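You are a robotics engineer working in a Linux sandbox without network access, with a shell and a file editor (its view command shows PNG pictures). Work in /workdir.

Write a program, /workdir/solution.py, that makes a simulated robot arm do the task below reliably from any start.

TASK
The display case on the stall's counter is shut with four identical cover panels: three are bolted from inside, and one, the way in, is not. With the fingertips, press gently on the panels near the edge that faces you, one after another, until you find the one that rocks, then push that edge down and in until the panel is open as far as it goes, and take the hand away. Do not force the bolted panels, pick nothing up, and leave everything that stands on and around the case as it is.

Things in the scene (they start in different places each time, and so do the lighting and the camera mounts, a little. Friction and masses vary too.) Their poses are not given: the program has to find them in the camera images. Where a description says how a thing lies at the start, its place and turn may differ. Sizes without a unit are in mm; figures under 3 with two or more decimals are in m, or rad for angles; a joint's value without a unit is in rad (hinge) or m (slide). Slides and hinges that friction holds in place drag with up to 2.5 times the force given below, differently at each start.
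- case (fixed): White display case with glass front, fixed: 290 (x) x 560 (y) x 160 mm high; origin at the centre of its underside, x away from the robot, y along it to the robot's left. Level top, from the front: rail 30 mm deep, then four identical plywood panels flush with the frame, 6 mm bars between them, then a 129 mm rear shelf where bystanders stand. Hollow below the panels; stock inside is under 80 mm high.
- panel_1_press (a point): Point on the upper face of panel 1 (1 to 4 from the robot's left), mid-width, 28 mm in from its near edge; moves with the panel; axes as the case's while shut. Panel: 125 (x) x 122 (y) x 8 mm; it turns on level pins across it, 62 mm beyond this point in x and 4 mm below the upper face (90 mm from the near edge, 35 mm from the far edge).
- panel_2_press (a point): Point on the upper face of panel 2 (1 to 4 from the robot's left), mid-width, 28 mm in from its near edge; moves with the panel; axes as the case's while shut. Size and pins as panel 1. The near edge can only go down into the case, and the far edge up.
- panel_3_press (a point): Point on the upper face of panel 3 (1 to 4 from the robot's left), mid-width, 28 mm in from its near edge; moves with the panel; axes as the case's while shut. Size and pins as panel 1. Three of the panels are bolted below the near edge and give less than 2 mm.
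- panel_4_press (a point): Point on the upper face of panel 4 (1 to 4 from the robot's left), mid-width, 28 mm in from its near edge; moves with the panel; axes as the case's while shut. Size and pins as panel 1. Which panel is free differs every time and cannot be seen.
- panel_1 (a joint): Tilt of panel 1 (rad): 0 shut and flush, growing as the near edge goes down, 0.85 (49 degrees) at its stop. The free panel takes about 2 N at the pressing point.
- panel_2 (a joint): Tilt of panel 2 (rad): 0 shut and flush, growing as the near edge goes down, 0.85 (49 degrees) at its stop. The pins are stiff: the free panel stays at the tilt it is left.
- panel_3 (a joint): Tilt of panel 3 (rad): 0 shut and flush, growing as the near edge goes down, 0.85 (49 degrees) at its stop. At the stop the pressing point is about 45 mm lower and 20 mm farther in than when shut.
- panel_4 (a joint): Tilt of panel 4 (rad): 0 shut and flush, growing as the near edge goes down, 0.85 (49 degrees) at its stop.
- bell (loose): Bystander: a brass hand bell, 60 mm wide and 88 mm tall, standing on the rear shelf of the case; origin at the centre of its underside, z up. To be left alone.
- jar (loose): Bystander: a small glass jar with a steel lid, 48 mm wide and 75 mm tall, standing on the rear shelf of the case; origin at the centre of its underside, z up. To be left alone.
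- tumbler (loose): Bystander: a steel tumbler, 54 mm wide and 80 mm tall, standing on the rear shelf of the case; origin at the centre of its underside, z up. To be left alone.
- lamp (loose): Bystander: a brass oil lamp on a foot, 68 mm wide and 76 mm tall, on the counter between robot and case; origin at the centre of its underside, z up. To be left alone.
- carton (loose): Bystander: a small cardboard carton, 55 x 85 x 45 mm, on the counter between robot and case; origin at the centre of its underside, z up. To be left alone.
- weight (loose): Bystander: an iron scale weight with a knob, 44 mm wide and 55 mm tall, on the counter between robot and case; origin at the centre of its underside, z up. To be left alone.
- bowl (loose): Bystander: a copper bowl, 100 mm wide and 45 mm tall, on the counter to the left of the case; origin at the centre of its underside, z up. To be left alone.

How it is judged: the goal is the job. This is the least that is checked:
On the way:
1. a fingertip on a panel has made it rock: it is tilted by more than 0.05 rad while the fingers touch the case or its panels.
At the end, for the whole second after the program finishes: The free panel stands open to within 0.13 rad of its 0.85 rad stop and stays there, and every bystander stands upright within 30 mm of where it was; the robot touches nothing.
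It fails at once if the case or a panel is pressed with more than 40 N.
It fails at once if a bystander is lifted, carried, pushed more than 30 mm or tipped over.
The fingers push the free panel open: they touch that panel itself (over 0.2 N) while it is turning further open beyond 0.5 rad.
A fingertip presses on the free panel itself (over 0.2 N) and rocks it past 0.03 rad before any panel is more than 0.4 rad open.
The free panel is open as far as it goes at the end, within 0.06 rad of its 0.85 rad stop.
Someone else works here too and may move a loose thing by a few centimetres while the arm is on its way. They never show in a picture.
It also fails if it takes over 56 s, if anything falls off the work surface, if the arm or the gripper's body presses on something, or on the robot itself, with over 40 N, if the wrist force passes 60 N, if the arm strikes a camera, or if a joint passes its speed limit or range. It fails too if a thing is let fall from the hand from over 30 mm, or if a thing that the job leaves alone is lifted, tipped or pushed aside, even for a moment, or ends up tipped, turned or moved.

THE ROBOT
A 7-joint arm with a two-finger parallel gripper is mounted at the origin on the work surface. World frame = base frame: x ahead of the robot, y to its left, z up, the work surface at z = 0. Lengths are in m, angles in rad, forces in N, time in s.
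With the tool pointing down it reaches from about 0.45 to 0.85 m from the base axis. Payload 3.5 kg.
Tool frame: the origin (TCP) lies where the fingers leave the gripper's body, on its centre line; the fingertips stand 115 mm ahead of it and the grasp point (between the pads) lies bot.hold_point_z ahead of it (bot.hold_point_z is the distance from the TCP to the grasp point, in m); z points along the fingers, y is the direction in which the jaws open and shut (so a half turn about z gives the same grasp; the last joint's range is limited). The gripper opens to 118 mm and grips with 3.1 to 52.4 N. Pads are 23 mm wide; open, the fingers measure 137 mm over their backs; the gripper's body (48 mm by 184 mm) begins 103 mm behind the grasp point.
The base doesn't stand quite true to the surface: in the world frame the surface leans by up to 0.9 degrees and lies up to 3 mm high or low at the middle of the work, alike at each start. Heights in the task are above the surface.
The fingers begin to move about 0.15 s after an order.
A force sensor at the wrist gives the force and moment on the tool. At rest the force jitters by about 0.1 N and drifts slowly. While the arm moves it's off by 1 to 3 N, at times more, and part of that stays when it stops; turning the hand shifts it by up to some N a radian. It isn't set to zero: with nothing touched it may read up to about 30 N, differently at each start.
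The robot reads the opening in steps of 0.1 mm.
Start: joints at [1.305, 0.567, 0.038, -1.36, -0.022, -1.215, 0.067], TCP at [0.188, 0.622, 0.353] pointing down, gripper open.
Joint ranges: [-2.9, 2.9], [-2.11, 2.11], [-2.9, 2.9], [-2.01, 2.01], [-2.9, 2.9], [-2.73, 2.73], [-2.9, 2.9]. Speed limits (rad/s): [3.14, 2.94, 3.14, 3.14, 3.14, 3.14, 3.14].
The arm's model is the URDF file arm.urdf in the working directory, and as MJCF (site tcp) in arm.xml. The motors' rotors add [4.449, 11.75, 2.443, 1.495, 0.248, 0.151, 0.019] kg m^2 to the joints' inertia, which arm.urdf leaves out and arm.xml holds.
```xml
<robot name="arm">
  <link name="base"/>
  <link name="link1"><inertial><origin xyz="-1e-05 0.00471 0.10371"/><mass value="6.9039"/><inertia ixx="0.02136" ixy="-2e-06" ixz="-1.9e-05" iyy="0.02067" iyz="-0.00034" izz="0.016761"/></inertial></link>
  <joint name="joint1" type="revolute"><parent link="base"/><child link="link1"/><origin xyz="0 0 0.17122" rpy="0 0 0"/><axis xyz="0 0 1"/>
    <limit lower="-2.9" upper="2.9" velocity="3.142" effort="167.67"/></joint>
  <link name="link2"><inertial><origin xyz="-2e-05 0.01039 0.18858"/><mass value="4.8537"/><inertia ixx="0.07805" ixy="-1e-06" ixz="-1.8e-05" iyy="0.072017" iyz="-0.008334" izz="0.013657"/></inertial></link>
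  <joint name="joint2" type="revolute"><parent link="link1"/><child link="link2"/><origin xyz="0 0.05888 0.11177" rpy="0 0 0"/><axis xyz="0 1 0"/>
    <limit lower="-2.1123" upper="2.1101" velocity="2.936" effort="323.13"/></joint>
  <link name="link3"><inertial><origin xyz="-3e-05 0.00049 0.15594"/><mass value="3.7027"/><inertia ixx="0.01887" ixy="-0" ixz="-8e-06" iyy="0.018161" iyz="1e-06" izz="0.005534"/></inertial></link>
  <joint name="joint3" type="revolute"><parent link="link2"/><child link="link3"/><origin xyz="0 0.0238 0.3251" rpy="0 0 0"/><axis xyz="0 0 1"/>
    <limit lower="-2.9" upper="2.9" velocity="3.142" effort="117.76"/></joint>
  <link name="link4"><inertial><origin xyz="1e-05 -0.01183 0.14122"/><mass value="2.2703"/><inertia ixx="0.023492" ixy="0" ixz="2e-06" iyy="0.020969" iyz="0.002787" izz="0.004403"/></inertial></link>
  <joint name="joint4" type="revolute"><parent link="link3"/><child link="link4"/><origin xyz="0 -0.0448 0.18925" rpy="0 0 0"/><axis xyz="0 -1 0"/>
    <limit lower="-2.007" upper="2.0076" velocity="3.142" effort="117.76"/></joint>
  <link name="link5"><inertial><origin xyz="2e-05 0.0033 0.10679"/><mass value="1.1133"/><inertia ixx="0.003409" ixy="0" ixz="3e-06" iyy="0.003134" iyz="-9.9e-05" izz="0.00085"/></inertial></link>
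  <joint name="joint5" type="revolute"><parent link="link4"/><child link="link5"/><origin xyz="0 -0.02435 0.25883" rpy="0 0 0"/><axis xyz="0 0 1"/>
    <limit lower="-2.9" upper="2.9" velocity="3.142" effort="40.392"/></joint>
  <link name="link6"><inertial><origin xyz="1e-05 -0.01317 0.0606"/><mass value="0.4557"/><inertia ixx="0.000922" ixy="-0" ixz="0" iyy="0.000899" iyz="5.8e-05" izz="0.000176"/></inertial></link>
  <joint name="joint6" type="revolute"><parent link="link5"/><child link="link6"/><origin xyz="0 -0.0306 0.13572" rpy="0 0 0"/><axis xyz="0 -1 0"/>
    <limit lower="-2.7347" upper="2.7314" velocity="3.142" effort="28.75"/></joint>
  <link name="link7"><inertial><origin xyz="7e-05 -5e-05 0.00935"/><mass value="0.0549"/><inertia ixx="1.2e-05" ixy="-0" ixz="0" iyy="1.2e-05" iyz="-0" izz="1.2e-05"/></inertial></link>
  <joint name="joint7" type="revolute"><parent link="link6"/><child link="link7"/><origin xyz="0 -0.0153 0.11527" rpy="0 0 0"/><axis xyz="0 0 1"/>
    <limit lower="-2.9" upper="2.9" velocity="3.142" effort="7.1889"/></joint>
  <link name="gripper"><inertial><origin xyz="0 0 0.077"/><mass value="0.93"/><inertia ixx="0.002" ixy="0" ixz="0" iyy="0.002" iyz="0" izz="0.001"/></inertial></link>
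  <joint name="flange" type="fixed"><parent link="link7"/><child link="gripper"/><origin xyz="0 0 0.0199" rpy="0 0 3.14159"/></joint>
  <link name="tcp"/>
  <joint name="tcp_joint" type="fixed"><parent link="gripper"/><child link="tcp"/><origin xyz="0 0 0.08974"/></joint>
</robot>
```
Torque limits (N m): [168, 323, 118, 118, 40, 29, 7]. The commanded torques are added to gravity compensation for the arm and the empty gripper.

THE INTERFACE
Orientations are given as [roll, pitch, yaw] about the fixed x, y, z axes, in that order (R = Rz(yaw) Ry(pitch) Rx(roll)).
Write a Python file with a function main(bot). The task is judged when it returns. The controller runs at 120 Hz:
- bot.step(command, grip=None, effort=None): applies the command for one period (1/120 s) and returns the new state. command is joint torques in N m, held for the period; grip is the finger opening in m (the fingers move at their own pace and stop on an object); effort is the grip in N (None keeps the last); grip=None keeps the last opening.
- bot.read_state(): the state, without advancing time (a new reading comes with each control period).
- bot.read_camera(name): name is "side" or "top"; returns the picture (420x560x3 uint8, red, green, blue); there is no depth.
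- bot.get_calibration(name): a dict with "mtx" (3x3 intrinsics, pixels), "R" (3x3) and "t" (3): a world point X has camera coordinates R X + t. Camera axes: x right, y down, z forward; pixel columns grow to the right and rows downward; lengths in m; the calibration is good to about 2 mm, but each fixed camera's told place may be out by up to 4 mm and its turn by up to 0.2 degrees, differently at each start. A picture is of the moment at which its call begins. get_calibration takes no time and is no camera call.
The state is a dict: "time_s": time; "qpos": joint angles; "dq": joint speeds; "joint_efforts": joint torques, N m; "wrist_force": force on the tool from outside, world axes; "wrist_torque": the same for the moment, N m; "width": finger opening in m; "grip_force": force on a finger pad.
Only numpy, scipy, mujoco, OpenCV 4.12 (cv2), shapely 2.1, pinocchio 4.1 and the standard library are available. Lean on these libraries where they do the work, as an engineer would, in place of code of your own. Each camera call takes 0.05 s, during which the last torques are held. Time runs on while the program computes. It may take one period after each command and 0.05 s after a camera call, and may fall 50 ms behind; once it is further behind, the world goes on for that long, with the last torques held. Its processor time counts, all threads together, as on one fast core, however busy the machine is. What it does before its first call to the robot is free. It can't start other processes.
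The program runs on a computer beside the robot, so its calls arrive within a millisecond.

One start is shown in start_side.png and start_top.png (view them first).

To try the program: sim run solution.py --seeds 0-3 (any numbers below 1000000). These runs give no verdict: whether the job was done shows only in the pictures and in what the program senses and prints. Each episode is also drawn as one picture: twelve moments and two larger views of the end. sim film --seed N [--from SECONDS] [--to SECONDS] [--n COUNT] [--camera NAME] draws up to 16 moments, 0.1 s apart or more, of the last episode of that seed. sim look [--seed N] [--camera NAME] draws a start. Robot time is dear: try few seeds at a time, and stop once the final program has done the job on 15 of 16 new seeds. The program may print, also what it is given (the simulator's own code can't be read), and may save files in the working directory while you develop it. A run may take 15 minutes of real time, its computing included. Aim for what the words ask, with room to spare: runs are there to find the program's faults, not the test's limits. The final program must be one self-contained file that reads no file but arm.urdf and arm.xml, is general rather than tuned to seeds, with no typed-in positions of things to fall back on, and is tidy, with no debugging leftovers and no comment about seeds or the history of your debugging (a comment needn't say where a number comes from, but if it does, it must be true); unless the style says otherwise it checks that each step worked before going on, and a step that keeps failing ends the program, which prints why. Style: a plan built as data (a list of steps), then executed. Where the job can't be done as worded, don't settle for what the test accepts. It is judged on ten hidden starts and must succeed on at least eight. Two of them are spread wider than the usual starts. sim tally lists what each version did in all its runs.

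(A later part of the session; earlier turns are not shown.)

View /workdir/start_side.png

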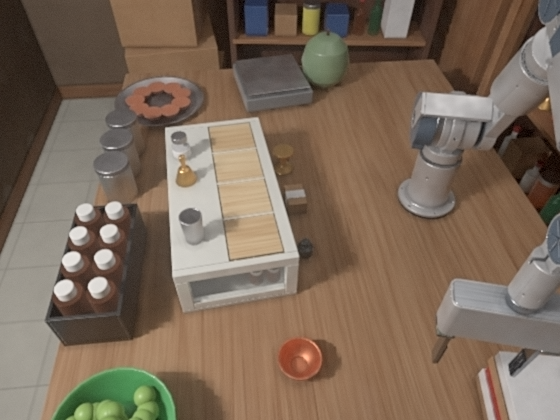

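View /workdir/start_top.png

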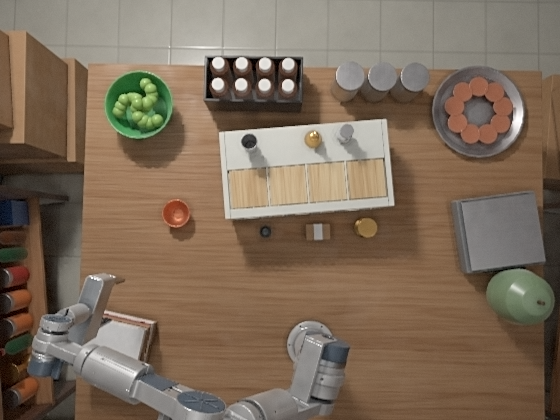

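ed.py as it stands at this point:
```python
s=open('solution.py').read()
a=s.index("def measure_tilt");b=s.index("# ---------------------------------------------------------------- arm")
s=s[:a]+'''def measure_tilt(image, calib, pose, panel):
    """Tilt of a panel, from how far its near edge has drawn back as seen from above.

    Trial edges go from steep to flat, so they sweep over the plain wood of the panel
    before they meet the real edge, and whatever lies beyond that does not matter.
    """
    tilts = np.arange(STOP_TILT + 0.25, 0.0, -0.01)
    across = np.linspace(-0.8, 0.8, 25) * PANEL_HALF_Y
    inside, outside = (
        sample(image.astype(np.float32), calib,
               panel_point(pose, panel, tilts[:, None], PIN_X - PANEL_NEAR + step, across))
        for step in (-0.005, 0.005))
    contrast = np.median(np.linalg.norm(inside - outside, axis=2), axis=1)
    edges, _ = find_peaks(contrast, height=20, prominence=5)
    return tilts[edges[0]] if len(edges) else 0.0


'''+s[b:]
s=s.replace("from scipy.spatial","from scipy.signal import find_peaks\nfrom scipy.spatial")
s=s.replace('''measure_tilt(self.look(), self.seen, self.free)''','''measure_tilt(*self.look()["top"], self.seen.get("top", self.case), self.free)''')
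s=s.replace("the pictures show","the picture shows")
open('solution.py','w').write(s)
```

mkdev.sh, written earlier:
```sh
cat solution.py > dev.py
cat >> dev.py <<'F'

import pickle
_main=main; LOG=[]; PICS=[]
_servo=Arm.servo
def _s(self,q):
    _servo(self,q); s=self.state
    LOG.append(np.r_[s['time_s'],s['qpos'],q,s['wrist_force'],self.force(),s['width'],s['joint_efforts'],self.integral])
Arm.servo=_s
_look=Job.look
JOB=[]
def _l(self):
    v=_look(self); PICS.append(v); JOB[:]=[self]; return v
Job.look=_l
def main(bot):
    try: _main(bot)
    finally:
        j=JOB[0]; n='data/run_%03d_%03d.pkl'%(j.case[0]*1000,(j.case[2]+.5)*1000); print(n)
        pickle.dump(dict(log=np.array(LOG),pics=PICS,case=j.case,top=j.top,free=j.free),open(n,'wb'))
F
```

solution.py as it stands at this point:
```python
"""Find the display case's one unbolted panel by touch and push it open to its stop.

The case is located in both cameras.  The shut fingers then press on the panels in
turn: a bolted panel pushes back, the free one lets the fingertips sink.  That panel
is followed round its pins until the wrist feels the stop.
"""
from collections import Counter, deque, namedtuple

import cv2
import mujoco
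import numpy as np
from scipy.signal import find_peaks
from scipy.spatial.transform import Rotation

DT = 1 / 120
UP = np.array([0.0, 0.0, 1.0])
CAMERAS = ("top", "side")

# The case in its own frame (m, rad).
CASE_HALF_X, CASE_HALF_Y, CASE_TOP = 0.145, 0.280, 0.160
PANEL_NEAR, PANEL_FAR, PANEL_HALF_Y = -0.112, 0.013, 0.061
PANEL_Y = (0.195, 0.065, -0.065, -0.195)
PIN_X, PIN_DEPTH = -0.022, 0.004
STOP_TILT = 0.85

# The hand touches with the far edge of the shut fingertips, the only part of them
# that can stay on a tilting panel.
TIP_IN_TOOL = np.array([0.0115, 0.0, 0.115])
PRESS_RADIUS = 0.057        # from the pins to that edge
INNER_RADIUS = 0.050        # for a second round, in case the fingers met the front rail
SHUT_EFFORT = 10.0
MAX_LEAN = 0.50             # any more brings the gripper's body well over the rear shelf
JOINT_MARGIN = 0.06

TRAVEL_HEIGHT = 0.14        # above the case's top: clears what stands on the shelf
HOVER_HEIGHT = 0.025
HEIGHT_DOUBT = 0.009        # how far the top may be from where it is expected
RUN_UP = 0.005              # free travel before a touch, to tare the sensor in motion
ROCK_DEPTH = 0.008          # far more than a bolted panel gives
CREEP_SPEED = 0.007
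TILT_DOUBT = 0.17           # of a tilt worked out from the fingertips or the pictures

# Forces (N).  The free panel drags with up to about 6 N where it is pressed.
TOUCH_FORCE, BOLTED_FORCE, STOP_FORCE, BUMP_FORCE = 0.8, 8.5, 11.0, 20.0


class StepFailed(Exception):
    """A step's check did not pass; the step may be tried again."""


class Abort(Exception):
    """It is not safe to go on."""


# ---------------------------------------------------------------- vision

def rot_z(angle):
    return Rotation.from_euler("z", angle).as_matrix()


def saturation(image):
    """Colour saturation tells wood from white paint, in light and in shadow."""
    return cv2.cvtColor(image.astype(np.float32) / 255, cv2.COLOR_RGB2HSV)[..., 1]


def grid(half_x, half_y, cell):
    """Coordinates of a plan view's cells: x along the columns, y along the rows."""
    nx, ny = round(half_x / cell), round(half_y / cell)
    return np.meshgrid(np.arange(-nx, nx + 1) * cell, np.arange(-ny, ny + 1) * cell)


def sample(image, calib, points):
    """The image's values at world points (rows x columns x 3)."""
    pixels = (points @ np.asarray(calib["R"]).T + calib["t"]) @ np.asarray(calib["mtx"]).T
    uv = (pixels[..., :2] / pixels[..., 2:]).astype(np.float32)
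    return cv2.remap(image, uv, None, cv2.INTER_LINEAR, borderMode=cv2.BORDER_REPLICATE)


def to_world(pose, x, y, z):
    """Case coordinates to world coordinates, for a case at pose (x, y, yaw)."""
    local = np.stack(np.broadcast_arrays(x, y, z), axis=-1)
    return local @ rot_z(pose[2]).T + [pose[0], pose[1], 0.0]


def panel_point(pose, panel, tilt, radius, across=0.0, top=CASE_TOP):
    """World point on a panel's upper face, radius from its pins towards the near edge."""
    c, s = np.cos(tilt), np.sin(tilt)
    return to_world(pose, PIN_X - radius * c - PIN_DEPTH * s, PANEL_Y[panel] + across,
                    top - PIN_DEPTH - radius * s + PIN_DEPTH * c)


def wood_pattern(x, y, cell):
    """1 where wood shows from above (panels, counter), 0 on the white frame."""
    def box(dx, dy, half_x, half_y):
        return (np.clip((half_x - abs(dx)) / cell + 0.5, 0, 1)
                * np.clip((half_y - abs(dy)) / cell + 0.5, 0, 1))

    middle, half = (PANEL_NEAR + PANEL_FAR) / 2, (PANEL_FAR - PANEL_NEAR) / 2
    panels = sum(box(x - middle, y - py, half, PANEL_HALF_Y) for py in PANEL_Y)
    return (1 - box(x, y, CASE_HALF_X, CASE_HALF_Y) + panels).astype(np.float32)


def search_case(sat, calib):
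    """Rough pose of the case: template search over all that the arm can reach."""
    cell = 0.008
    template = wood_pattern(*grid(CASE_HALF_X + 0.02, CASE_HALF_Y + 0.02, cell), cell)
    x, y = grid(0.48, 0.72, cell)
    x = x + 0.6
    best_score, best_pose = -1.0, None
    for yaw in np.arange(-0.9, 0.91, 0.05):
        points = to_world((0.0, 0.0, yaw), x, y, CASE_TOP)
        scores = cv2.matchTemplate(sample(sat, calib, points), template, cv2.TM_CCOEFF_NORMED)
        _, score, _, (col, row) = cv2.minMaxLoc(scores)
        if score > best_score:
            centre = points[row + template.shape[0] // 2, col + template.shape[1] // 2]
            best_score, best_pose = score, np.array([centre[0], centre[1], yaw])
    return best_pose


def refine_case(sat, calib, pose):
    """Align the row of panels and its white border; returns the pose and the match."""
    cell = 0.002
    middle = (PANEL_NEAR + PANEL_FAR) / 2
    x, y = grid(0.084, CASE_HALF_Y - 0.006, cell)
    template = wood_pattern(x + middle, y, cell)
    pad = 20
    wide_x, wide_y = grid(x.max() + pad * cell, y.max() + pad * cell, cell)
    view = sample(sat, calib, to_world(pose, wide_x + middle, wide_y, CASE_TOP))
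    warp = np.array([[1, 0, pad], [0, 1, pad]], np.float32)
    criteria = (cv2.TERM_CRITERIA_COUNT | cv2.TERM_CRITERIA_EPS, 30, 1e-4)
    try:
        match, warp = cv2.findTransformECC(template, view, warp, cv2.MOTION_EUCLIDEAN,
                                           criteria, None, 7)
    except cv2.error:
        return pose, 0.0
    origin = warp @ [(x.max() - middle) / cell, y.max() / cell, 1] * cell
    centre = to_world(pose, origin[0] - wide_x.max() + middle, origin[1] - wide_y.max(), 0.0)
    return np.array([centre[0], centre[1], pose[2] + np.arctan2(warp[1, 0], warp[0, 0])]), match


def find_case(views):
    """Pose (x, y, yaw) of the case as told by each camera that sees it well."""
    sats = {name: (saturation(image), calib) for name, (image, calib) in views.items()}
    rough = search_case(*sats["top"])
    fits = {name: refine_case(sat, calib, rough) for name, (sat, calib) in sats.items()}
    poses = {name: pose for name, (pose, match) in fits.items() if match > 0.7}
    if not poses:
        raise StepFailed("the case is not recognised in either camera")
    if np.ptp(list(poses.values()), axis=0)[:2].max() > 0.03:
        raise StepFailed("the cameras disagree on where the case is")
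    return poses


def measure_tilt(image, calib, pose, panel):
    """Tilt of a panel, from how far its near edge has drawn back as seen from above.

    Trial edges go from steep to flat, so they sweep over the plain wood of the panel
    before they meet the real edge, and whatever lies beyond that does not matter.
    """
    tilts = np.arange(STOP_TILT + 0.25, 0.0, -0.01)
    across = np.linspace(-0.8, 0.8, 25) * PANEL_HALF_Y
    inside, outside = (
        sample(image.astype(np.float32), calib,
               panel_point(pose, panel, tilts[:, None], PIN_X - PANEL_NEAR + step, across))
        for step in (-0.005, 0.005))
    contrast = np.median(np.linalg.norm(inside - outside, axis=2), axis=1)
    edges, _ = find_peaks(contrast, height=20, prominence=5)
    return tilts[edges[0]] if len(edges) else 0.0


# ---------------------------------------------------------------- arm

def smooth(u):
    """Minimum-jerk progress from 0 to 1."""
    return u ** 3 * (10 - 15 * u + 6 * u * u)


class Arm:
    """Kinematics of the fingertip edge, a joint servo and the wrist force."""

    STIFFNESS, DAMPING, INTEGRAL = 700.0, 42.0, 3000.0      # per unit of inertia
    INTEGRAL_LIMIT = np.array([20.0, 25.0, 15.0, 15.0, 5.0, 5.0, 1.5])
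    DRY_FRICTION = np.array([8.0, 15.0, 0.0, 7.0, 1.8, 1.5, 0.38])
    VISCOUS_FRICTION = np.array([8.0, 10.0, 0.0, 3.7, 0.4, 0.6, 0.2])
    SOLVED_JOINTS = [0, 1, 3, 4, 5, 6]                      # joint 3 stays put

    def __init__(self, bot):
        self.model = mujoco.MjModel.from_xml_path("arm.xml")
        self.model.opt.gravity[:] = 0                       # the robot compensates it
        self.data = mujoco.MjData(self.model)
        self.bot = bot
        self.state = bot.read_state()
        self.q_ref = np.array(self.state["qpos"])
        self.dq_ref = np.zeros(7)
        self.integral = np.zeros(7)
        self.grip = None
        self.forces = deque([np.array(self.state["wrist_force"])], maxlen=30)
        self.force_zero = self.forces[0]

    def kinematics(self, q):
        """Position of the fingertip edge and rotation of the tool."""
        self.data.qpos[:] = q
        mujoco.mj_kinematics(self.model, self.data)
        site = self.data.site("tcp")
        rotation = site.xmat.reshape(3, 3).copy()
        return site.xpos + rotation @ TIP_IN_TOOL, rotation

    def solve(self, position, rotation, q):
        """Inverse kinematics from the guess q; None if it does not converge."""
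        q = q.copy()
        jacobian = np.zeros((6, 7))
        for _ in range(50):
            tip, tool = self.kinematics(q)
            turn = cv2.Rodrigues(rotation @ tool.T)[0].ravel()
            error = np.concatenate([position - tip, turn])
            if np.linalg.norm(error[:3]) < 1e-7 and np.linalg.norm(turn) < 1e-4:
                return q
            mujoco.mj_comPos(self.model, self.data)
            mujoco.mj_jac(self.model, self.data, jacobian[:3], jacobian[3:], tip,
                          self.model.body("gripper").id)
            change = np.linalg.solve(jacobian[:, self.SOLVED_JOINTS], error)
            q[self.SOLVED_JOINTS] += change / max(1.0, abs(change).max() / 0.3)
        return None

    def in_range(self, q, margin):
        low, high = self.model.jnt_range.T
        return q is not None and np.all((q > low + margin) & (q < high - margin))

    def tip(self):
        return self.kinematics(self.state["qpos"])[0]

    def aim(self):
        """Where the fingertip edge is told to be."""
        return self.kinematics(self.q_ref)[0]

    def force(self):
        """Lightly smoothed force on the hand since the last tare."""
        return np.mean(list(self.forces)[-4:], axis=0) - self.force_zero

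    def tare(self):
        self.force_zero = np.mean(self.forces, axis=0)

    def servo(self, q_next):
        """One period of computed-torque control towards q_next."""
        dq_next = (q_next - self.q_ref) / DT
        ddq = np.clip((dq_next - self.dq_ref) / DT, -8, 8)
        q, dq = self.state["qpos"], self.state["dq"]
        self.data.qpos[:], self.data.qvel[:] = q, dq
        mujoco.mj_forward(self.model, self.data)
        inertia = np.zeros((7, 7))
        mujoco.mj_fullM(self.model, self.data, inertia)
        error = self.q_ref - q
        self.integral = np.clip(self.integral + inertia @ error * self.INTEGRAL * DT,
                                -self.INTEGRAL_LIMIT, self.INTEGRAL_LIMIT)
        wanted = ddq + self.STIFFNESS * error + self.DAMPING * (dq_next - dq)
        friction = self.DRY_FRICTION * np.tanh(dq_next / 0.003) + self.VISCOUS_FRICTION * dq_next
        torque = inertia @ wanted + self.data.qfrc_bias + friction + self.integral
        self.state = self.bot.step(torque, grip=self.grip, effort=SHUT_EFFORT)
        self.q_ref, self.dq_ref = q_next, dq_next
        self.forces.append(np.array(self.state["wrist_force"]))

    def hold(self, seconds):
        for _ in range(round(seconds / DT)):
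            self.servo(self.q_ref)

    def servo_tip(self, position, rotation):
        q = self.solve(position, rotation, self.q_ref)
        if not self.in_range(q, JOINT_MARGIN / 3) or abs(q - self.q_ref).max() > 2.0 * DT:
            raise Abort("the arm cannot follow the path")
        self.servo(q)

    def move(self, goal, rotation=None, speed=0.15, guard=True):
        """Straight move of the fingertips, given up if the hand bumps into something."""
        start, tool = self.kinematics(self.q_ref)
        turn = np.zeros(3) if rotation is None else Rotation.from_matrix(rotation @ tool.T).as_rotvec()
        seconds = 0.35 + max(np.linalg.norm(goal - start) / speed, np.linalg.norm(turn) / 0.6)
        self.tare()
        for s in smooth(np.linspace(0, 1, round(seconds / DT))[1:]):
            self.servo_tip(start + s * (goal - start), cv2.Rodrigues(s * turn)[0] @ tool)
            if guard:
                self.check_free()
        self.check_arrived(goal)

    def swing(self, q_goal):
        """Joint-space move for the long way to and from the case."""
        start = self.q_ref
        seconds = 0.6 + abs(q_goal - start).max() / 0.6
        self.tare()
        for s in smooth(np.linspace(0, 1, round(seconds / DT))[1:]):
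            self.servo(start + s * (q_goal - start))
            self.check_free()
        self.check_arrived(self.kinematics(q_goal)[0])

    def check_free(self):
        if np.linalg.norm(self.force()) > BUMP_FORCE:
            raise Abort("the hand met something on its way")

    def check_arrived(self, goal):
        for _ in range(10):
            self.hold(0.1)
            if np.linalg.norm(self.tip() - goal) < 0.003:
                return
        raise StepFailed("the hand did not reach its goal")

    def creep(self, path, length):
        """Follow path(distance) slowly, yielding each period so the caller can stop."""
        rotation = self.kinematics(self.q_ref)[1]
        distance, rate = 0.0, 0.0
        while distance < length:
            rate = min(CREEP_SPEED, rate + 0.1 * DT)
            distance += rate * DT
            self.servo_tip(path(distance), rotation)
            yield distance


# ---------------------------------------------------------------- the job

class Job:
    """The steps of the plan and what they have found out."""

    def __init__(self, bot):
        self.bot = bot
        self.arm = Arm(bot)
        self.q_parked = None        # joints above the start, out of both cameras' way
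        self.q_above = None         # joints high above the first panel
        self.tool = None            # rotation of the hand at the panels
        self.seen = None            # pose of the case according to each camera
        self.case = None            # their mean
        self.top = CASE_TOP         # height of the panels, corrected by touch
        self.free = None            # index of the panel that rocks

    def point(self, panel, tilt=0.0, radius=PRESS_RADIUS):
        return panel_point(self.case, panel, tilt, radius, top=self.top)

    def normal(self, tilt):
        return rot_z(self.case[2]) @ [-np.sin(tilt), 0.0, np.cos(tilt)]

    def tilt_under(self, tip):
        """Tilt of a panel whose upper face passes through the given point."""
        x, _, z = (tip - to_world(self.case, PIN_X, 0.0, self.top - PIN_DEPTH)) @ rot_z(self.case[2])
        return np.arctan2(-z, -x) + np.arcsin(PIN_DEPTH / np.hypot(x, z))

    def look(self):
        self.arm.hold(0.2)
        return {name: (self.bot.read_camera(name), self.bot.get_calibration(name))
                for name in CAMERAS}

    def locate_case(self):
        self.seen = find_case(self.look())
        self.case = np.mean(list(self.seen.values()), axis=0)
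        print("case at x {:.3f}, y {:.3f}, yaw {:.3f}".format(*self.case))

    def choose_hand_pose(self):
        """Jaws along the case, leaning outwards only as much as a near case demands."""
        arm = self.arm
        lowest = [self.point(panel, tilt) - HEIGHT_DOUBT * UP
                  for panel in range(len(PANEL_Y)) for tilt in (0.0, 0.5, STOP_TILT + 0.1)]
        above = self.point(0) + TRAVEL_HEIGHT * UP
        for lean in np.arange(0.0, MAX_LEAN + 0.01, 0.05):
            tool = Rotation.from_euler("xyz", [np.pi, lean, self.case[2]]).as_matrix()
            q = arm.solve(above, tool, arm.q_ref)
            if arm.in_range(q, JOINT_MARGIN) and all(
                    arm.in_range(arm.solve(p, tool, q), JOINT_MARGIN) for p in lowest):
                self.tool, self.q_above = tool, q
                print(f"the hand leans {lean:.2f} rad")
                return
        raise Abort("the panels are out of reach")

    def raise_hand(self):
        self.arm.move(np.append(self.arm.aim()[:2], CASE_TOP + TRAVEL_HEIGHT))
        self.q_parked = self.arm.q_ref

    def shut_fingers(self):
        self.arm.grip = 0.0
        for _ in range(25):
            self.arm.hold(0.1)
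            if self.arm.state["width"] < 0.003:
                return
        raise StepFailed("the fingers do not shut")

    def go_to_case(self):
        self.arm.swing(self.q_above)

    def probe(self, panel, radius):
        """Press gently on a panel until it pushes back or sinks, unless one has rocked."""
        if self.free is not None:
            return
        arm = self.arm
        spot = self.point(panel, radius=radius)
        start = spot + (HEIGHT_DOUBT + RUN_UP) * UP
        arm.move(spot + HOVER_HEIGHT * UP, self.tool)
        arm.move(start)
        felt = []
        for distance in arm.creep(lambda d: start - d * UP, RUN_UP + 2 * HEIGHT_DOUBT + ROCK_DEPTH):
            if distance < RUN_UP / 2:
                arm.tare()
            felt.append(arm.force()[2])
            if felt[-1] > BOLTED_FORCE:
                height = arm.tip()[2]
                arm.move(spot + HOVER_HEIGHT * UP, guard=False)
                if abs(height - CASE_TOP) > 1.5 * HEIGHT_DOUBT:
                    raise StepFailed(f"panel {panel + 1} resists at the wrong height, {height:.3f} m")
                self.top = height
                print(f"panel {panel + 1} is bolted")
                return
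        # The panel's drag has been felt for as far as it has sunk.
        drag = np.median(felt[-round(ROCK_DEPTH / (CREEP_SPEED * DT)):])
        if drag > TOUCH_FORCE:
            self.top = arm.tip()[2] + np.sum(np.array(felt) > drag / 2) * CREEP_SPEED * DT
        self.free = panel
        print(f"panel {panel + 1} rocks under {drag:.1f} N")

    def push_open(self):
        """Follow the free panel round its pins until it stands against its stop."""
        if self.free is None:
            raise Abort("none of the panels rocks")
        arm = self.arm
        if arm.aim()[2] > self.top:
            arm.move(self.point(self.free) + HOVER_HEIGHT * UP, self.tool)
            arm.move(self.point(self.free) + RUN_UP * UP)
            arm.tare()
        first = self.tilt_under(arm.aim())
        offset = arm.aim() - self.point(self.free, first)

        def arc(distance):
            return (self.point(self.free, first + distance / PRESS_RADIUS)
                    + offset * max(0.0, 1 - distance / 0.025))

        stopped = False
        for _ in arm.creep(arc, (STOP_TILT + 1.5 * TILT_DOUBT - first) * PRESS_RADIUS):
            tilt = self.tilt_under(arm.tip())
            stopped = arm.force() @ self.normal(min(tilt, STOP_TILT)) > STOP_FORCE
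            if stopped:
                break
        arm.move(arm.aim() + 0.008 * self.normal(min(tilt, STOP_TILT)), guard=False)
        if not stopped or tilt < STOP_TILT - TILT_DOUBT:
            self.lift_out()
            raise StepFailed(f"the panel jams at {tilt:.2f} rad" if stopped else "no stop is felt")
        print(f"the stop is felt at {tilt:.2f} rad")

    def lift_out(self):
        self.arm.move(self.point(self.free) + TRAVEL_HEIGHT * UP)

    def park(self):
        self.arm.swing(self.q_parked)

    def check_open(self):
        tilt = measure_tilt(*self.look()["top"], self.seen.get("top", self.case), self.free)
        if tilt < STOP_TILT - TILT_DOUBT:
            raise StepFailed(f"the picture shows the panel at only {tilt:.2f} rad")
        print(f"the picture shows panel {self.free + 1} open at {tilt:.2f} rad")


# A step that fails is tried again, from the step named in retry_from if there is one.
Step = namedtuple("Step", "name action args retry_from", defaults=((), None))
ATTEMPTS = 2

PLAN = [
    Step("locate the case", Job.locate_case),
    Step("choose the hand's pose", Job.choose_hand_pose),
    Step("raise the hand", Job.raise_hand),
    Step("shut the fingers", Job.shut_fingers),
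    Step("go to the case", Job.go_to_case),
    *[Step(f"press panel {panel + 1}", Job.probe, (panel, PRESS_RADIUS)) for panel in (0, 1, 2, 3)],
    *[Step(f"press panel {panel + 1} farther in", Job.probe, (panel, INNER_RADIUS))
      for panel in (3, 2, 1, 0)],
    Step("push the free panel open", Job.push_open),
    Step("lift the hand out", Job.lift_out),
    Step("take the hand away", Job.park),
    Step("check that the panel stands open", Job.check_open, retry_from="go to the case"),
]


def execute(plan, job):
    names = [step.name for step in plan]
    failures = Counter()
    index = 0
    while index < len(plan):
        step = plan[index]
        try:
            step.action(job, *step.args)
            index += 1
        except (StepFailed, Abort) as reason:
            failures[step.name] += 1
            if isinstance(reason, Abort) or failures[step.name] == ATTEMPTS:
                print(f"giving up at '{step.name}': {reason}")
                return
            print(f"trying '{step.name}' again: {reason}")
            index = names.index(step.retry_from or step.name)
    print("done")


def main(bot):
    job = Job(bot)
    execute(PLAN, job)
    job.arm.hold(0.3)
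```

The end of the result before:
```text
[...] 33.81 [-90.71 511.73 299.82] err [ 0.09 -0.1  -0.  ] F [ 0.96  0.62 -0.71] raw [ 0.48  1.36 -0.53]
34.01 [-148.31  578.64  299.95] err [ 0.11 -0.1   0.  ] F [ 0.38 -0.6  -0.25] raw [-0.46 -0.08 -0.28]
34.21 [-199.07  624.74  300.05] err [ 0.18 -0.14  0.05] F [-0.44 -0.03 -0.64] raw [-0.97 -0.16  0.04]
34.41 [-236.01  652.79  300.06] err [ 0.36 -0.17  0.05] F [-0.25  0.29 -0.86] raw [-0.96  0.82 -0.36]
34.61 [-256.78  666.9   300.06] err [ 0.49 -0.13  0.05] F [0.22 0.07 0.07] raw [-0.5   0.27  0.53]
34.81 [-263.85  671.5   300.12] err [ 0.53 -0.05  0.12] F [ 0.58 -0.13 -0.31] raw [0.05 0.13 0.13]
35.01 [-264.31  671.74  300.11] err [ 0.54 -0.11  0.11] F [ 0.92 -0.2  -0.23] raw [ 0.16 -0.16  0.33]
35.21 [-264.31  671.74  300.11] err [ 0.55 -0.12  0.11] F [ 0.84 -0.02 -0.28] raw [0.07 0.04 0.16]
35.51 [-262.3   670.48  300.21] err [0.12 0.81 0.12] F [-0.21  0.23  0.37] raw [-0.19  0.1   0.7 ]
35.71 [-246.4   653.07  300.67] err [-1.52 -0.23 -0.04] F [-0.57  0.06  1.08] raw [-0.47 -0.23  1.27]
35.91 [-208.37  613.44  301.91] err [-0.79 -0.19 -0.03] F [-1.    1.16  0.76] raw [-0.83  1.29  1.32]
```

```bash
cd /workdir; cat > ed.py <<'E'
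s=open('solution.py').read()
def rep(a,b):
    global s
    assert s.count(a)==1,a
    s=s.replace(a,b)
rep('''HEIGHT_DOUBT = 0.009        # how far the top may be from where it is expected
''','''HEIGHT_DOUBT = 0.009        # how far the top may be from its nominal height
NEIGHBOUR_DOUBT = 0.005     # and from the height felt on the panel next to it
''')
rep('''CREEP_SPEED = 0.007
TILT_DOUBT = 0.17           # of a tilt worked out from the fingertips or the pictures
''','''CREEP_SPEED = 0.007         # wherever the fingers may meet something rigid
PUSH_SPEED = 0.018          # on the free panel, well short of its stop
FELT_TILT_DOUBT, SEEN_TILT_DOUBT = 0.17, 0.06
''')
rep('''    before they meet the real edge, and whatever lies beyond that does not matter.
''','''    before they meet the real edge, and whatever lies beyond that does not matter.
    Tilts under about 0.5 rad hardly move the edge in this view and are not told apart.
''')
rep('''def creep(self, path, length):
        """Follow path(distance) slowly, yielding each period so the caller can stop."""''','''def creep(self, path, length, brisk_until=0.0):
        """Follow path(distance) slowly, yielding each period so the caller can stop."""''')
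rep('''            rate = min(CREEP_SPEED, rate + 0.1 * DT)
''','''            speed = PUSH_SPEED if distance < brisk_until else CREEP_SPEED
            rate += np.clip(speed - rate, -0.1 * DT, 0.1 * DT)
''')
rep('''        self.free = None  ''','''        self.doubt = HEIGHT_DOUBT   # how far that height may be out at the next panel
        self.free = None  ''')
rep("spot + (HEIGHT_DOUBT + RUN_UP)","spot + (self.doubt + RUN_UP)")
rep("RUN_UP + 2 * HEIGHT_DOUBT + ROCK","RUN_UP + 2 * self.doubt + ROCK")
rep("self.top = height\n","self.top, self.doubt = height, NEIGHBOUR_DOUBT\n")
rep('''        for _ in arm.creep(arc, (STOP_TILT + 1.5 * TILT_DOUBT - first) * PRESS_RADIUS):''','''        to_stop, leeway = (STOP_TILT - first) * PRESS_RADIUS, 1.5 * FELT_TILT_DOUBT * PRESS_RADIUS
        for _ in arm.creep(arc, to_stop + leeway, brisk_until=to_stop - leeway):''')
rep("not stopped or tilt < STOP_TILT - TILT_DOUBT","not stopped or tilt < STOP_TILT - FELT_TILT_DOUBT")
rep("if tilt < STOP_TILT - TILT_DOUBT","if tilt < STOP_TILT - SEEN_TILT_DOUBT")
rep('''ATTEMPTS = 2
''','''ATTEMPTS = 2
LAST_RETRY_S = 35.0         # a later retry could not be finished in the time allowed
''')
rep('''            if isinstance(reason, Abort) or failures[step.name] == ATTEMPTS:
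''','''            late = job.arm.state["time_s"] > LAST_RETRY_S
            if isinstance(reason, Abort) or failures[step.name] == ATTEMPTS or late:
''')
open('solution.py','w').write(s)
E
python3 ed.py; sh mkdev.sh; sim run dev.py --seeds 132; sim run dev.py --seeds 108
```

```text
seed 132: ran (24.01 s, 0.06 s of it while the program computed)
  peaks (forces smoothed over 0.04 s; joint_speed as a share of its limit): {'wrist_N': 11.68, 'joint_speed': 0.27}
  printed:
    case at x 0.521, y 0.027, yaw 0.286
    the hand leans 0.25 rad
    panel 1 is bolted
    panel 2 rocks under 2.0 N
    the stop is felt at 0.83 rad
    the picture shows panel 2 open at 0.86 rad
    done
    data/run_521_785.pkl
seed 132 drawn, picture: /workdir/pics/film_12_132.png
1 run
seed 108: ran (20.39 s)
  peaks (forces smoothed over 0.04 s; joint_speed as a share of its limit): {'wrist_N': 11.35, 'joint_speed': 0.27}
  printed:
    case at x 0.549, y -0.020, yaw -0.420
    the hand leans 0.25 rad
    panel 1 rocks under 1.8 N
    the stop is felt at 0.86 rad
    the picture shows panel 1 open at 0.85 rad
    done
    data/run_548_079.pkl
seed 108 drawn, picture: /workdir/pics/film_13_108.png
1 run
```

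View /workdir/pics/film_12_132.png

```bash
cd /workdir; sim film --seed 132 --from 16 --to 19 --n 4 --camera side; cat solution.py
```

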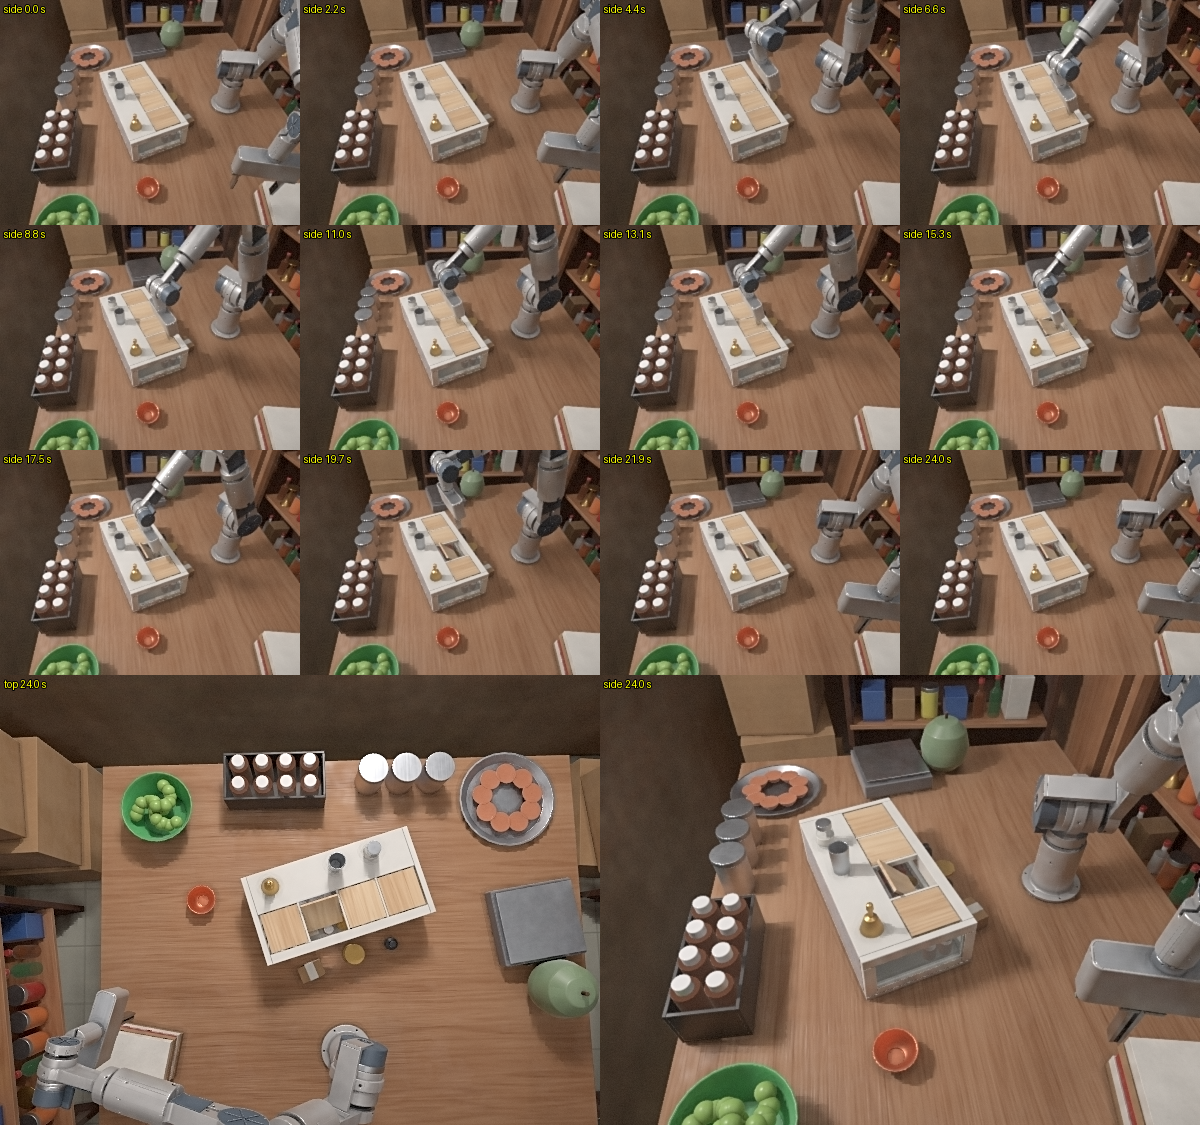

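```text
picture: /workdir/pics/part_0_132.png
"""Find the display case's one unbolted panel by touch and push it open to its stop.

The case is located in both cameras.  The shut fingers then press on the panels in
turn: a bolted panel pushes back, the free one lets the fingertips sink.  That panel
is followed round its pins until the wrist feels the stop.
"""
from collections import Counter, deque, namedtuple

import cv2
import mujoco
import numpy as np
from scipy.signal import find_peaks
from scipy.spatial.transform import Rotation

DT = 1 / 120
UP = np.array([0.0, 0.0, 1.0])
CAMERAS = ("top", "side")

# The case in its own frame (m, rad).
CASE_HALF_X, CASE_HALF_Y, CASE_TOP = 0.145, 0.280, 0.160
PANEL_NEAR, PANEL_FAR, PANEL_HALF_Y = -0.112, 0.013, 0.061
PANEL_Y = (0.195, 0.065, -0.065, -0.195)
PIN_X, PIN_DEPTH = -0.022, 0.004
STOP_TILT = 0.85

# The hand touches with the far edge of the shut fingertips, the only part of them
# that can stay on a tilting panel.
TIP_IN_TOOL = np.array([0.0115, 0.0, 0.115])
PRESS_RADIUS = 0.057        # from the pins to that edge
INNER_RADIUS = 0.050        # for a second round, in case the fingers met the front rail
SHUT_EFFORT = 10.0
MAX_LEAN = 0.50             # any more brings the gripper's body well over the rear shelf
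JOINT_MARGIN = 0.06

TRAVEL_HEIGHT = 0.14        # above the case's top: clears what stands on the shelf
HOVER_HEIGHT = 0.025
HEIGHT_DOUBT = 0.009        # how far the top may be from its nominal height
NEIGHBOUR_DOUBT = 0.005     # and from the height felt on the panel next to it
RUN_UP = 0.005              # free travel before a touch, to tare the sensor in motion
ROCK_DEPTH = 0.008          # far more than a bolted panel gives
CREEP_SPEED = 0.007         # wherever the fingers may meet something rigid
PUSH_SPEED = 0.018          # on the free panel, well short of its stop
FELT_TILT_DOUBT, SEEN_TILT_DOUBT = 0.17, 0.06

# Forces (N).  The free panel drags with up to about 6 N where it is pressed.
TOUCH_FORCE, BOLTED_FORCE, STOP_FORCE, BUMP_FORCE = 0.8, 8.5, 11.0, 20.0


class StepFailed(Exception):
    """A step's check did not pass; the step may be tried again."""


class Abort(Exception):
    """It is not safe to go on."""


# ---------------------------------------------------------------- vision

def rot_z(angle):
    return Rotation.from_euler("z", angle).as_matrix()


def saturation(image):
    """Colour saturation tells wood from white paint, in light and in shadow."""
    return cv2.cvtColor(image.astype(np.float32) / 255, cv2.COLOR_RGB2HSV)[..., 1]


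def grid(half_x, half_y, cell):
    """Coordinates of a plan view's cells: x along the columns, y along the rows."""
    nx, ny = round(half_x / cell), round(half_y / cell)
    return np.meshgrid(np.arange(-nx, nx + 1) * cell, np.arange(-ny, ny + 1) * cell)


def sample(image, calib, points):
    """The image's values at world points (rows x columns x 3)."""
    pixels = (points @ np.asarray(calib["R"]).T + calib["t"]) @ np.asarray(calib["mtx"]).T
    uv = (pixels[..., :2] / pixels[..., 2:]).astype(np.float32)
    return cv2.remap(image, uv, None, cv2.INTER_LINEAR, borderMode=cv2.BORDER_REPLICATE)


def to_world(pose, x, y, z):
    """Case coordinates to world coordinates, for a case at pose (x, y, yaw)."""
    local = np.stack(np.broadcast_arrays(x, y, z), axis=-1)
    return local @ rot_z(pose[2]).T + [pose[0], pose[1], 0.0]


def panel_point(pose, panel, tilt, radius, across=0.0, top=CASE_TOP):
    """World point on a panel's upper face, radius from its pins towards the near edge."""
    c, s = np.cos(tilt), np.sin(tilt)
    return to_world(pose, PIN_X - radius * c - PIN_DEPTH * s, PANEL_Y[panel] + across,
                    top - PIN_DEPTH - radius * s + PIN_DEPTH * c)


def wood_pattern(x, y, cell):
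    """1 where wood shows from above (panels, counter), 0 on the white frame."""
    def box(dx, dy, half_x, half_y):
        return (np.clip((half_x - abs(dx)) / cell + 0.5, 0, 1)
                * np.clip((half_y - abs(dy)) / cell + 0.5, 0, 1))

    middle, half = (PANEL_NEAR + PANEL_FAR) / 2, (PANEL_FAR - PANEL_NEAR) / 2
    panels = sum(box(x - middle, y - py, half, PANEL_HALF_Y) for py in PANEL_Y)
    return (1 - box(x, y, CASE_HALF_X, CASE_HALF_Y) + panels).astype(np.float32)


def search_case(sat, calib):
    """Rough pose of the case: template search over all that the arm can reach."""
    cell = 0.008
    template = wood_pattern(*grid(CASE_HALF_X + 0.02, CASE_HALF_Y + 0.02, cell), cell)
    x, y = grid(0.48, 0.72, cell)
    x = x + 0.6
    best_score, best_pose = -1.0, None
    for yaw in np.arange(-0.9, 0.91, 0.05):
        points = to_world((0.0, 0.0, yaw), x, y, CASE_TOP)
        scores = cv2.matchTemplate(sample(sat, calib, points), template, cv2.TM_CCOEFF_NORMED)
        _, score, _, (col, row) = cv2.minMaxLoc(scores)
        if score > best_score:
            centre = points[row + template.shape[0] // 2, col + template.shape[1] // 2]
            best_score, best_pose = score, np.array([centre[0], centre[1], yaw])
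    return best_pose


def refine_case(sat, calib, pose):
    """Align the row of panels and its white border; returns the pose and the match."""
    cell = 0.002
    middle = (PANEL_NEAR + PANEL_FAR) / 2
    x, y = grid(0.084, CASE_HALF_Y - 0.006, cell)
    template = wood_pattern(x + middle, y, cell)
    pad = 20
    wide_x, wide_y = grid(x.max() + pad * cell, y.max() + pad * cell, cell)
    view = sample(sat, calib, to_world(pose, wide_x + middle, wide_y, CASE_TOP))
    warp = np.array([[1, 0, pad], [0, 1, pad]], np.float32)
    criteria = (cv2.TERM_CRITERIA_COUNT | cv2.TERM_CRITERIA_EPS, 30, 1e-4)
    try:
        match, warp = cv2.findTransformECC(template, view, warp, cv2.MOTION_EUCLIDEAN,
                                           criteria, None, 7)
    except cv2.error:
        return pose, 0.0
    origin = warp @ [(x.max() - middle) / cell, y.max() / cell, 1] * cell
    centre = to_world(pose, origin[0] - wide_x.max() + middle, origin[1] - wide_y.max(), 0.0)
    return np.array([centre[0], centre[1], pose[2] + np.arctan2(warp[1, 0], warp[0, 0])]), match


def find_case(views):
    """Pose (x, y, yaw) of the case as told by each camera that sees it well."""
    sats = {name: (saturation(image), calib) for name, (image, calib) in views.items()}
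    rough = search_case(*sats["top"])
    fits = {name: refine_case(sat, calib, rough) for name, (sat, calib) in sats.items()}
    poses = {name: pose for name, (pose, match) in fits.items() if match > 0.7}
    if not poses:
        raise StepFailed("the case is not recognised in either camera")
    if np.ptp(list(poses.values()), axis=0)[:2].max() > 0.03:
        raise StepFailed("the cameras disagree on where the case is")
    return poses


def measure_tilt(image, calib, pose, panel):
    """Tilt of a panel, from how far its near edge has drawn back as seen from above.

    Trial edges go from steep to flat, so they sweep over the plain wood of the panel
    before they meet the real edge, and whatever lies beyond that does not matter.
    Tilts under about 0.5 rad hardly move the edge in this view and are not told apart.
    """
    tilts = np.arange(STOP_TILT + 0.25, 0.0, -0.01)
    across = np.linspace(-0.8, 0.8, 25) * PANEL_HALF_Y
    inside, outside = (
        sample(image.astype(np.float32), calib,
               panel_point(pose, panel, tilts[:, None], PIN_X - PANEL_NEAR + step, across))
        for step in (-0.005, 0.005))
    contrast = np.median(np.linalg.norm(inside - outside, axis=2), axis=1)
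    edges, _ = find_peaks(contrast, height=20, prominence=5)
    return tilts[edges[0]] if len(edges) else 0.0


# ---------------------------------------------------------------- arm

def smooth(u):
    """Minimum-jerk progress from 0 to 1."""
    return u ** 3 * (10 - 15 * u + 6 * u * u)


class Arm:
    """Kinematics of the fingertip edge, a joint servo and the wrist force."""

    STIFFNESS, DAMPING, INTEGRAL = 700.0, 42.0, 3000.0      # per unit of inertia
    INTEGRAL_LIMIT = np.array([20.0, 25.0, 15.0, 15.0, 5.0, 5.0, 1.5])
    DRY_FRICTION = np.array([8.0, 15.0, 0.0, 7.0, 1.8, 1.5, 0.38])
    VISCOUS_FRICTION = np.array([8.0, 10.0, 0.0, 3.7, 0.4, 0.6, 0.2])
    SOLVED_JOINTS = [0, 1, 3, 4, 5, 6]                      # joint 3 stays put

    def __init__(self, bot):
        self.model = mujoco.MjModel.from_xml_path("arm.xml")
        self.model.opt.gravity[:] = 0                       # the robot compensates it
        self.data = mujoco.MjData(self.model)
        self.bot = bot
        self.state = bot.read_state()
        self.q_ref = np.array(self.state["qpos"])
        self.dq_ref = np.zeros(7)
        self.integral = np.zeros(7)
        self.grip = None
        self.forces = deque([np.array(self.state["wrist_force"])], maxlen=30)
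        self.force_zero = self.forces[0]

    def kinematics(self, q):
        """Position of the fingertip edge and rotation of the tool."""
        self.data.qpos[:] = q
        mujoco.mj_kinematics(self.model, self.data)
        site = self.data.site("tcp")
        rotation = site.xmat.reshape(3, 3).copy()
        return site.xpos + rotation @ TIP_IN_TOOL, rotation

    def solve(self, position, rotation, q):
        """Inverse kinematics from the guess q; None if it does not converge."""
        q = q.copy()
        jacobian = np.zeros((6, 7))
        for _ in range(50):
            tip, tool = self.kinematics(q)
            turn = cv2.Rodrigues(rotation @ tool.T)[0].ravel()
            error = np.concatenate([position - tip, turn])
            if np.linalg.norm(error[:3]) < 1e-7 and np.linalg.norm(turn) < 1e-4:
                return q
            mujoco.mj_comPos(self.model, self.data)
            mujoco.mj_jac(self.model, self.data, jacobian[:3], jacobian[3:], tip,
                          self.model.body("gripper").id)
            change = np.linalg.solve(jacobian[:, self.SOLVED_JOINTS], error)
            q[self.SOLVED_JOINTS] += change / max(1.0, abs(change).max() / 0.3)
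        return None

    def in_range(self, q, margin):
        low, high = self.model.jnt_range.T
        return q is not None and np.all((q > low + margin) & (q < high - margin))

    def tip(self):
        return self.kinematics(self.state["qpos"])[0]

    def aim(self):
        """Where the fingertip edge is told to be."""
        return self.kinematics(self.q_ref)[0]

    def force(self):
        """Lightly smoothed force on the hand since the last tare."""
        return np.mean(list(self.forces)[-4:], axis=0) - self.force_zero

    def tare(self):
        self.force_zero = np.mean(self.forces, axis=0)

    def servo(self, q_next):
        """One period of computed-torque control towards q_next."""
        dq_next = (q_next - self.q_ref) / DT
        ddq = np.clip((dq_next - self.dq_ref) / DT, -8, 8)
        q, dq = self.state["qpos"], self.state["dq"]
        self.data.qpos[:], self.data.qvel[:] = q, dq
        mujoco.mj_forward(self.model, self.data)
        inertia = np.zeros((7, 7))
        mujoco.mj_fullM(self.model, self.data, inertia)
        error = self.q_ref - q
        self.integral = np.clip(self.integral + inertia @ error * self.INTEGRAL * DT,
                                -self.INTEGRAL_LIMIT, self.INTEGRAL_LIMIT)
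        wanted = ddq + self.STIFFNESS * error + self.DAMPING * (dq_next - dq)
        friction = self.DRY_FRICTION * np.tanh(dq_next / 0.003) + self.VISCOUS_FRICTION * dq_next
        torque = inertia @ wanted + self.data.qfrc_bias + friction + self.integral
        self.state = self.bot.step(torque, grip=self.grip, effort=SHUT_EFFORT)
        self.q_ref, self.dq_ref = q_next, dq_next
        self.forces.append(np.array(self.state["wrist_force"]))

    def hold(self, seconds):
        for _ in range(round(seconds / DT)):
            self.servo(self.q_ref)

    def servo_tip(self, position, rotation):
        q = self.solve(position, rotation, self.q_ref)
        if not self.in_range(q, JOINT_MARGIN / 3) or abs(q - self.q_ref).max() > 2.0 * DT:
            raise Abort("the arm cannot follow the path")
        self.servo(q)

    def move(self, goal, rotation=None, speed=0.15, guard=True):
        """Straight move of the fingertips, given up if the hand bumps into something."""
        start, tool = self.kinematics(self.q_ref)
        turn = np.zeros(3) if rotation is None else Rotation.from_matrix(rotation @ tool.T).as_rotvec()
        seconds = 0.35 + max(np.linalg.norm(goal - start) / speed, np.linalg.norm(turn) / 0.6)
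        self.tare()
        for s in smooth(np.linspace(0, 1, round(seconds / DT))[1:]):
            self.servo_tip(start + s * (goal - start), cv2.Rodrigues(s * turn)[0] @ tool)
            if guard:
                self.check_free()
        self.check_arrived(goal)

    def swing(self, q_goal):
        """Joint-space move for the long way to and from the case."""
        start = self.q_ref
        seconds = 0.6 + abs(q_goal - start).max() / 0.6
        self.tare()
        for s in smooth(np.linspace(0, 1, round(seconds / DT))[1:]):
            self.servo(start + s * (q_goal - start))
            self.check_free()
        self.check_arrived(self.kinematics(q_goal)[0])

    def check_free(self):
        if np.linalg.norm(self.force()) > BUMP_FORCE:
            raise Abort("the hand met something on its way")

    def check_arrived(self, goal):
        for _ in range(10):
            self.hold(0.1)
            if np.linalg.norm(self.tip() - goal) < 0.003:
                return
        raise StepFailed("the hand did not reach its goal")

    def creep(self, path, length, brisk_until=0.0):
        """Follow path(distance) slowly, yielding each period so the caller can stop."""
        rotation = self.kinematics(self.q_ref)[1]
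        distance, rate = 0.0, 0.0
        while distance < length:
            speed = PUSH_SPEED if distance < brisk_until else CREEP_SPEED
            rate += np.clip(speed - rate, -0.1 * DT, 0.1 * DT)
            distance += rate * DT
            self.servo_tip(path(distance), rotation)
            yield distance


# ---------------------------------------------------------------- the job

class Job:
    """The steps of the plan and what they have found out."""

    def __init__(self, bot):
        self.bot = bot
        self.arm = Arm(bot)
        self.q_parked = None        # joints above the start, out of both cameras' way
        self.q_above = None         # joints high above the first panel
        self.tool = None            # rotation of the hand at the panels
        self.seen = None            # pose of the case according to each camera
        self.case = None            # their mean
        self.top = CASE_TOP         # height of the panels, corrected by touch
        self.doubt = HEIGHT_DOUBT   # how far that height may be out at the next panel
        self.free = None            # index of the panel that rocks

    def point(self, panel, tilt=0.0, radius=PRESS_RADIUS):
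        return panel_point(self.case, panel, tilt, radius, top=self.top)

    def normal(self, tilt):
        return rot_z(self.case[2]) @ [-np.sin(tilt), 0.0, np.cos(tilt)]

    def tilt_under(self, tip):
        """Tilt of a panel whose upper face passes through the given point."""
        x, _, z = (tip - to_world(self.case, PIN_X, 0.0, self.top - PIN_DEPTH)) @ rot_z(self.case[2])
        return np.arctan2(-z, -x) + np.arcsin(PIN_DEPTH / np.hypot(x, z))

    def look(self):
        self.arm.hold(0.2)
        return {name: (self.bot.read_camera(name), self.bot.get_calibration(name))
                for name in CAMERAS}

    def locate_case(self):
        self.seen = find_case(self.look())
        self.case = np.mean(list(self.seen.values()), axis=0)
        print("case at x {:.3f}, y {:.3f}, yaw {:.3f}".format(*self.case))

    def choose_hand_pose(self):
        """Jaws along the case, leaning outwards only as much as a near case demands."""
        arm = self.arm
        lowest = [self.point(panel, tilt) - HEIGHT_DOUBT * UP
                  for panel in range(len(PANEL_Y)) for tilt in (0.0, 0.5, STOP_TILT + 0.1)]
        above = self.point(0) + TRAVEL_HEIGHT * UP
        for lean in np.arange(0.0, MAX_LEAN + 0.01, 0.05):
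            tool = Rotation.from_euler("xyz", [np.pi, lean, self.case[2]]).as_matrix()
            q = arm.solve(above, tool, arm.q_ref)
            if arm.in_range(q, JOINT_MARGIN) and all(
                    arm.in_range(arm.solve(p, tool, q), JOINT_MARGIN) for p in lowest):
                self.tool, self.q_above = tool, q
                print(f"the hand leans {lean:.2f} rad")
                return
        raise Abort("the panels are out of reach")

    def raise_hand(self):
        self.arm.move(np.append(self.arm.aim()[:2], CASE_TOP + TRAVEL_HEIGHT))
        self.q_parked = self.arm.q_ref

    def shut_fingers(self):
        self.arm.grip = 0.0
        for _ in range(25):
            self.arm.hold(0.1)
            if self.arm.state["width"] < 0.003:
                return
        raise StepFailed("the fingers do not shut")

    def go_to_case(self):
        self.arm.swing(self.q_above)

    def probe(self, panel, radius):
        """Press gently on a panel until it pushes back or sinks, unless one has rocked."""
        if self.free is not None:
            return
        arm = self.arm
        spot = self.point(panel, radius=radius)
        start = spot + (self.doubt + RUN_UP) * UP
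        arm.move(spot + HOVER_HEIGHT * UP, self.tool)
        arm.move(start)
        felt = []
        for distance in arm.creep(lambda d: start - d * UP, RUN_UP + 2 * self.doubt + ROCK_DEPTH):
            if distance < RUN_UP / 2:
                arm.tare()
            felt.append(arm.force()[2])
            if felt[-1] > BOLTED_FORCE:
                height = arm.tip()[2]
                arm.move(spot + HOVER_HEIGHT * UP, guard=False)
                if abs(height - CASE_TOP) > 1.5 * HEIGHT_DOUBT:
                    raise StepFailed(f"panel {panel + 1} resists at the wrong height, {height:.3f} m")
                self.top, self.doubt = height, NEIGHBOUR_DOUBT
                print(f"panel {panel + 1} is bolted")
                return
        # The panel's drag has been felt for as far as it has sunk.
        drag = np.median(felt[-round(ROCK_DEPTH / (CREEP_SPEED * DT)):])
        if drag > TOUCH_FORCE:
            self.top = arm.tip()[2] + np.sum(np.array(felt) > drag / 2) * CREEP_SPEED * DT
        self.free = panel
        print(f"panel {panel + 1} rocks under {drag:.1f} N")

    def push_open(self):
        """Follow the free panel round its pins until it stands against its stop."""
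        if self.free is None:
            raise Abort("none of the panels rocks")
        arm = self.arm
        if arm.aim()[2] > self.top:
            arm.move(self.point(self.free) + HOVER_HEIGHT * UP, self.tool)
            arm.move(self.point(self.free) + RUN_UP * UP)
            arm.tare()
        first = self.tilt_under(arm.aim())
        offset = arm.aim() - self.point(self.free, first)

        def arc(distance):
            return (self.point(self.free, first + distance / PRESS_RADIUS)
                    + offset * max(0.0, 1 - distance / 0.025))

        stopped = False
        to_stop, leeway = (STOP_TILT - first) * PRESS_RADIUS, 1.5 * FELT_TILT_DOUBT * PRESS_RADIUS
        for _ in arm.creep(arc, to_stop + leeway, brisk_until=to_stop - leeway):
            tilt = self.tilt_under(arm.tip())
            stopped = arm.force() @ self.normal(min(tilt, STOP_TILT)) > STOP_FORCE
            if stopped:
                break
        arm.move(arm.aim() + 0.008 * self.normal(min(tilt, STOP_TILT)), guard=False)
        if not stopped or tilt < STOP_TILT - FELT_TILT_DOUBT:
            self.lift_out()
            raise StepFailed(f"the panel jams at {tilt:.2f} rad" if stopped else "no stop is felt")
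        print(f"the stop is felt at {tilt:.2f} rad")

    def lift_out(self):
        self.arm.move(self.point(self.free) + TRAVEL_HEIGHT * UP)

    def park(self):
        self.arm.swing(self.q_parked)

    def check_open(self):
        tilt = measure_tilt(*self.look()["top"], self.seen.get("top", self.case), self.free)
        if tilt < STOP_TILT - SEEN_TILT_DOUBT:
            raise StepFailed(f"the picture shows the panel at only {tilt:.2f} rad")
        print(f"the picture shows panel {self.free + 1} open at {tilt:.2f} rad")


# A step that fails is tried again, from the step named in retry_from if there is one.
Step = namedtuple("Step", "name action args retry_from", defaults=((), None))
ATTEMPTS = 2
LAST_RETRY_S = 35.0         # a later retry could not be finished in the time allowed

PLAN = [
    Step("locate the case", Job.locate_case),
    Step("choose the hand's pose", Job.choose_hand_pose),
    Step("raise the hand", Job.raise_hand),
    Step("shut the fingers", Job.shut_fingers),
    Step("go to the case", Job.go_to_case),
    *[Step(f"press panel {panel + 1}", Job.probe, (panel, PRESS_RADIUS)) for panel in (0, 1, 2, 3)],
    *[Step(f"press panel {panel + 1} farther in", Job.probe, (panel, INNER_RADIUS))
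      for panel in (3, 2, 1, 0)],
    Step("push the free panel open", Job.push_open),
    Step("lift the hand out", Job.lift_out),
    Step("take the hand away", Job.park),
    Step("check that the panel stands open", Job.check_open, retry_from="go to the case"),
]


def execute(plan, job):
    names = [step.name for step in plan]
    failures = Counter()
    index = 0
    while index < len(plan):
        step = plan[index]
        try:
            step.action(job, *step.args)
            index += 1
        except (StepFailed, Abort) as reason:
            failures[step.name] += 1
            late = job.arm.state["time_s"] > LAST_RETRY_S
            if isinstance(reason, Abort) or failures[step.name] == ATTEMPTS or late:
                print(f"giving up at '{step.name}': {reason}")
                return
            print(f"trying '{step.name}' again: {reason}")
            index = names.index(step.retry_from or step.name)
    print("done")


def main(bot):
    job = Job(bot)
    execute(PLAN, job)
    job.arm.hold(0.3)
```

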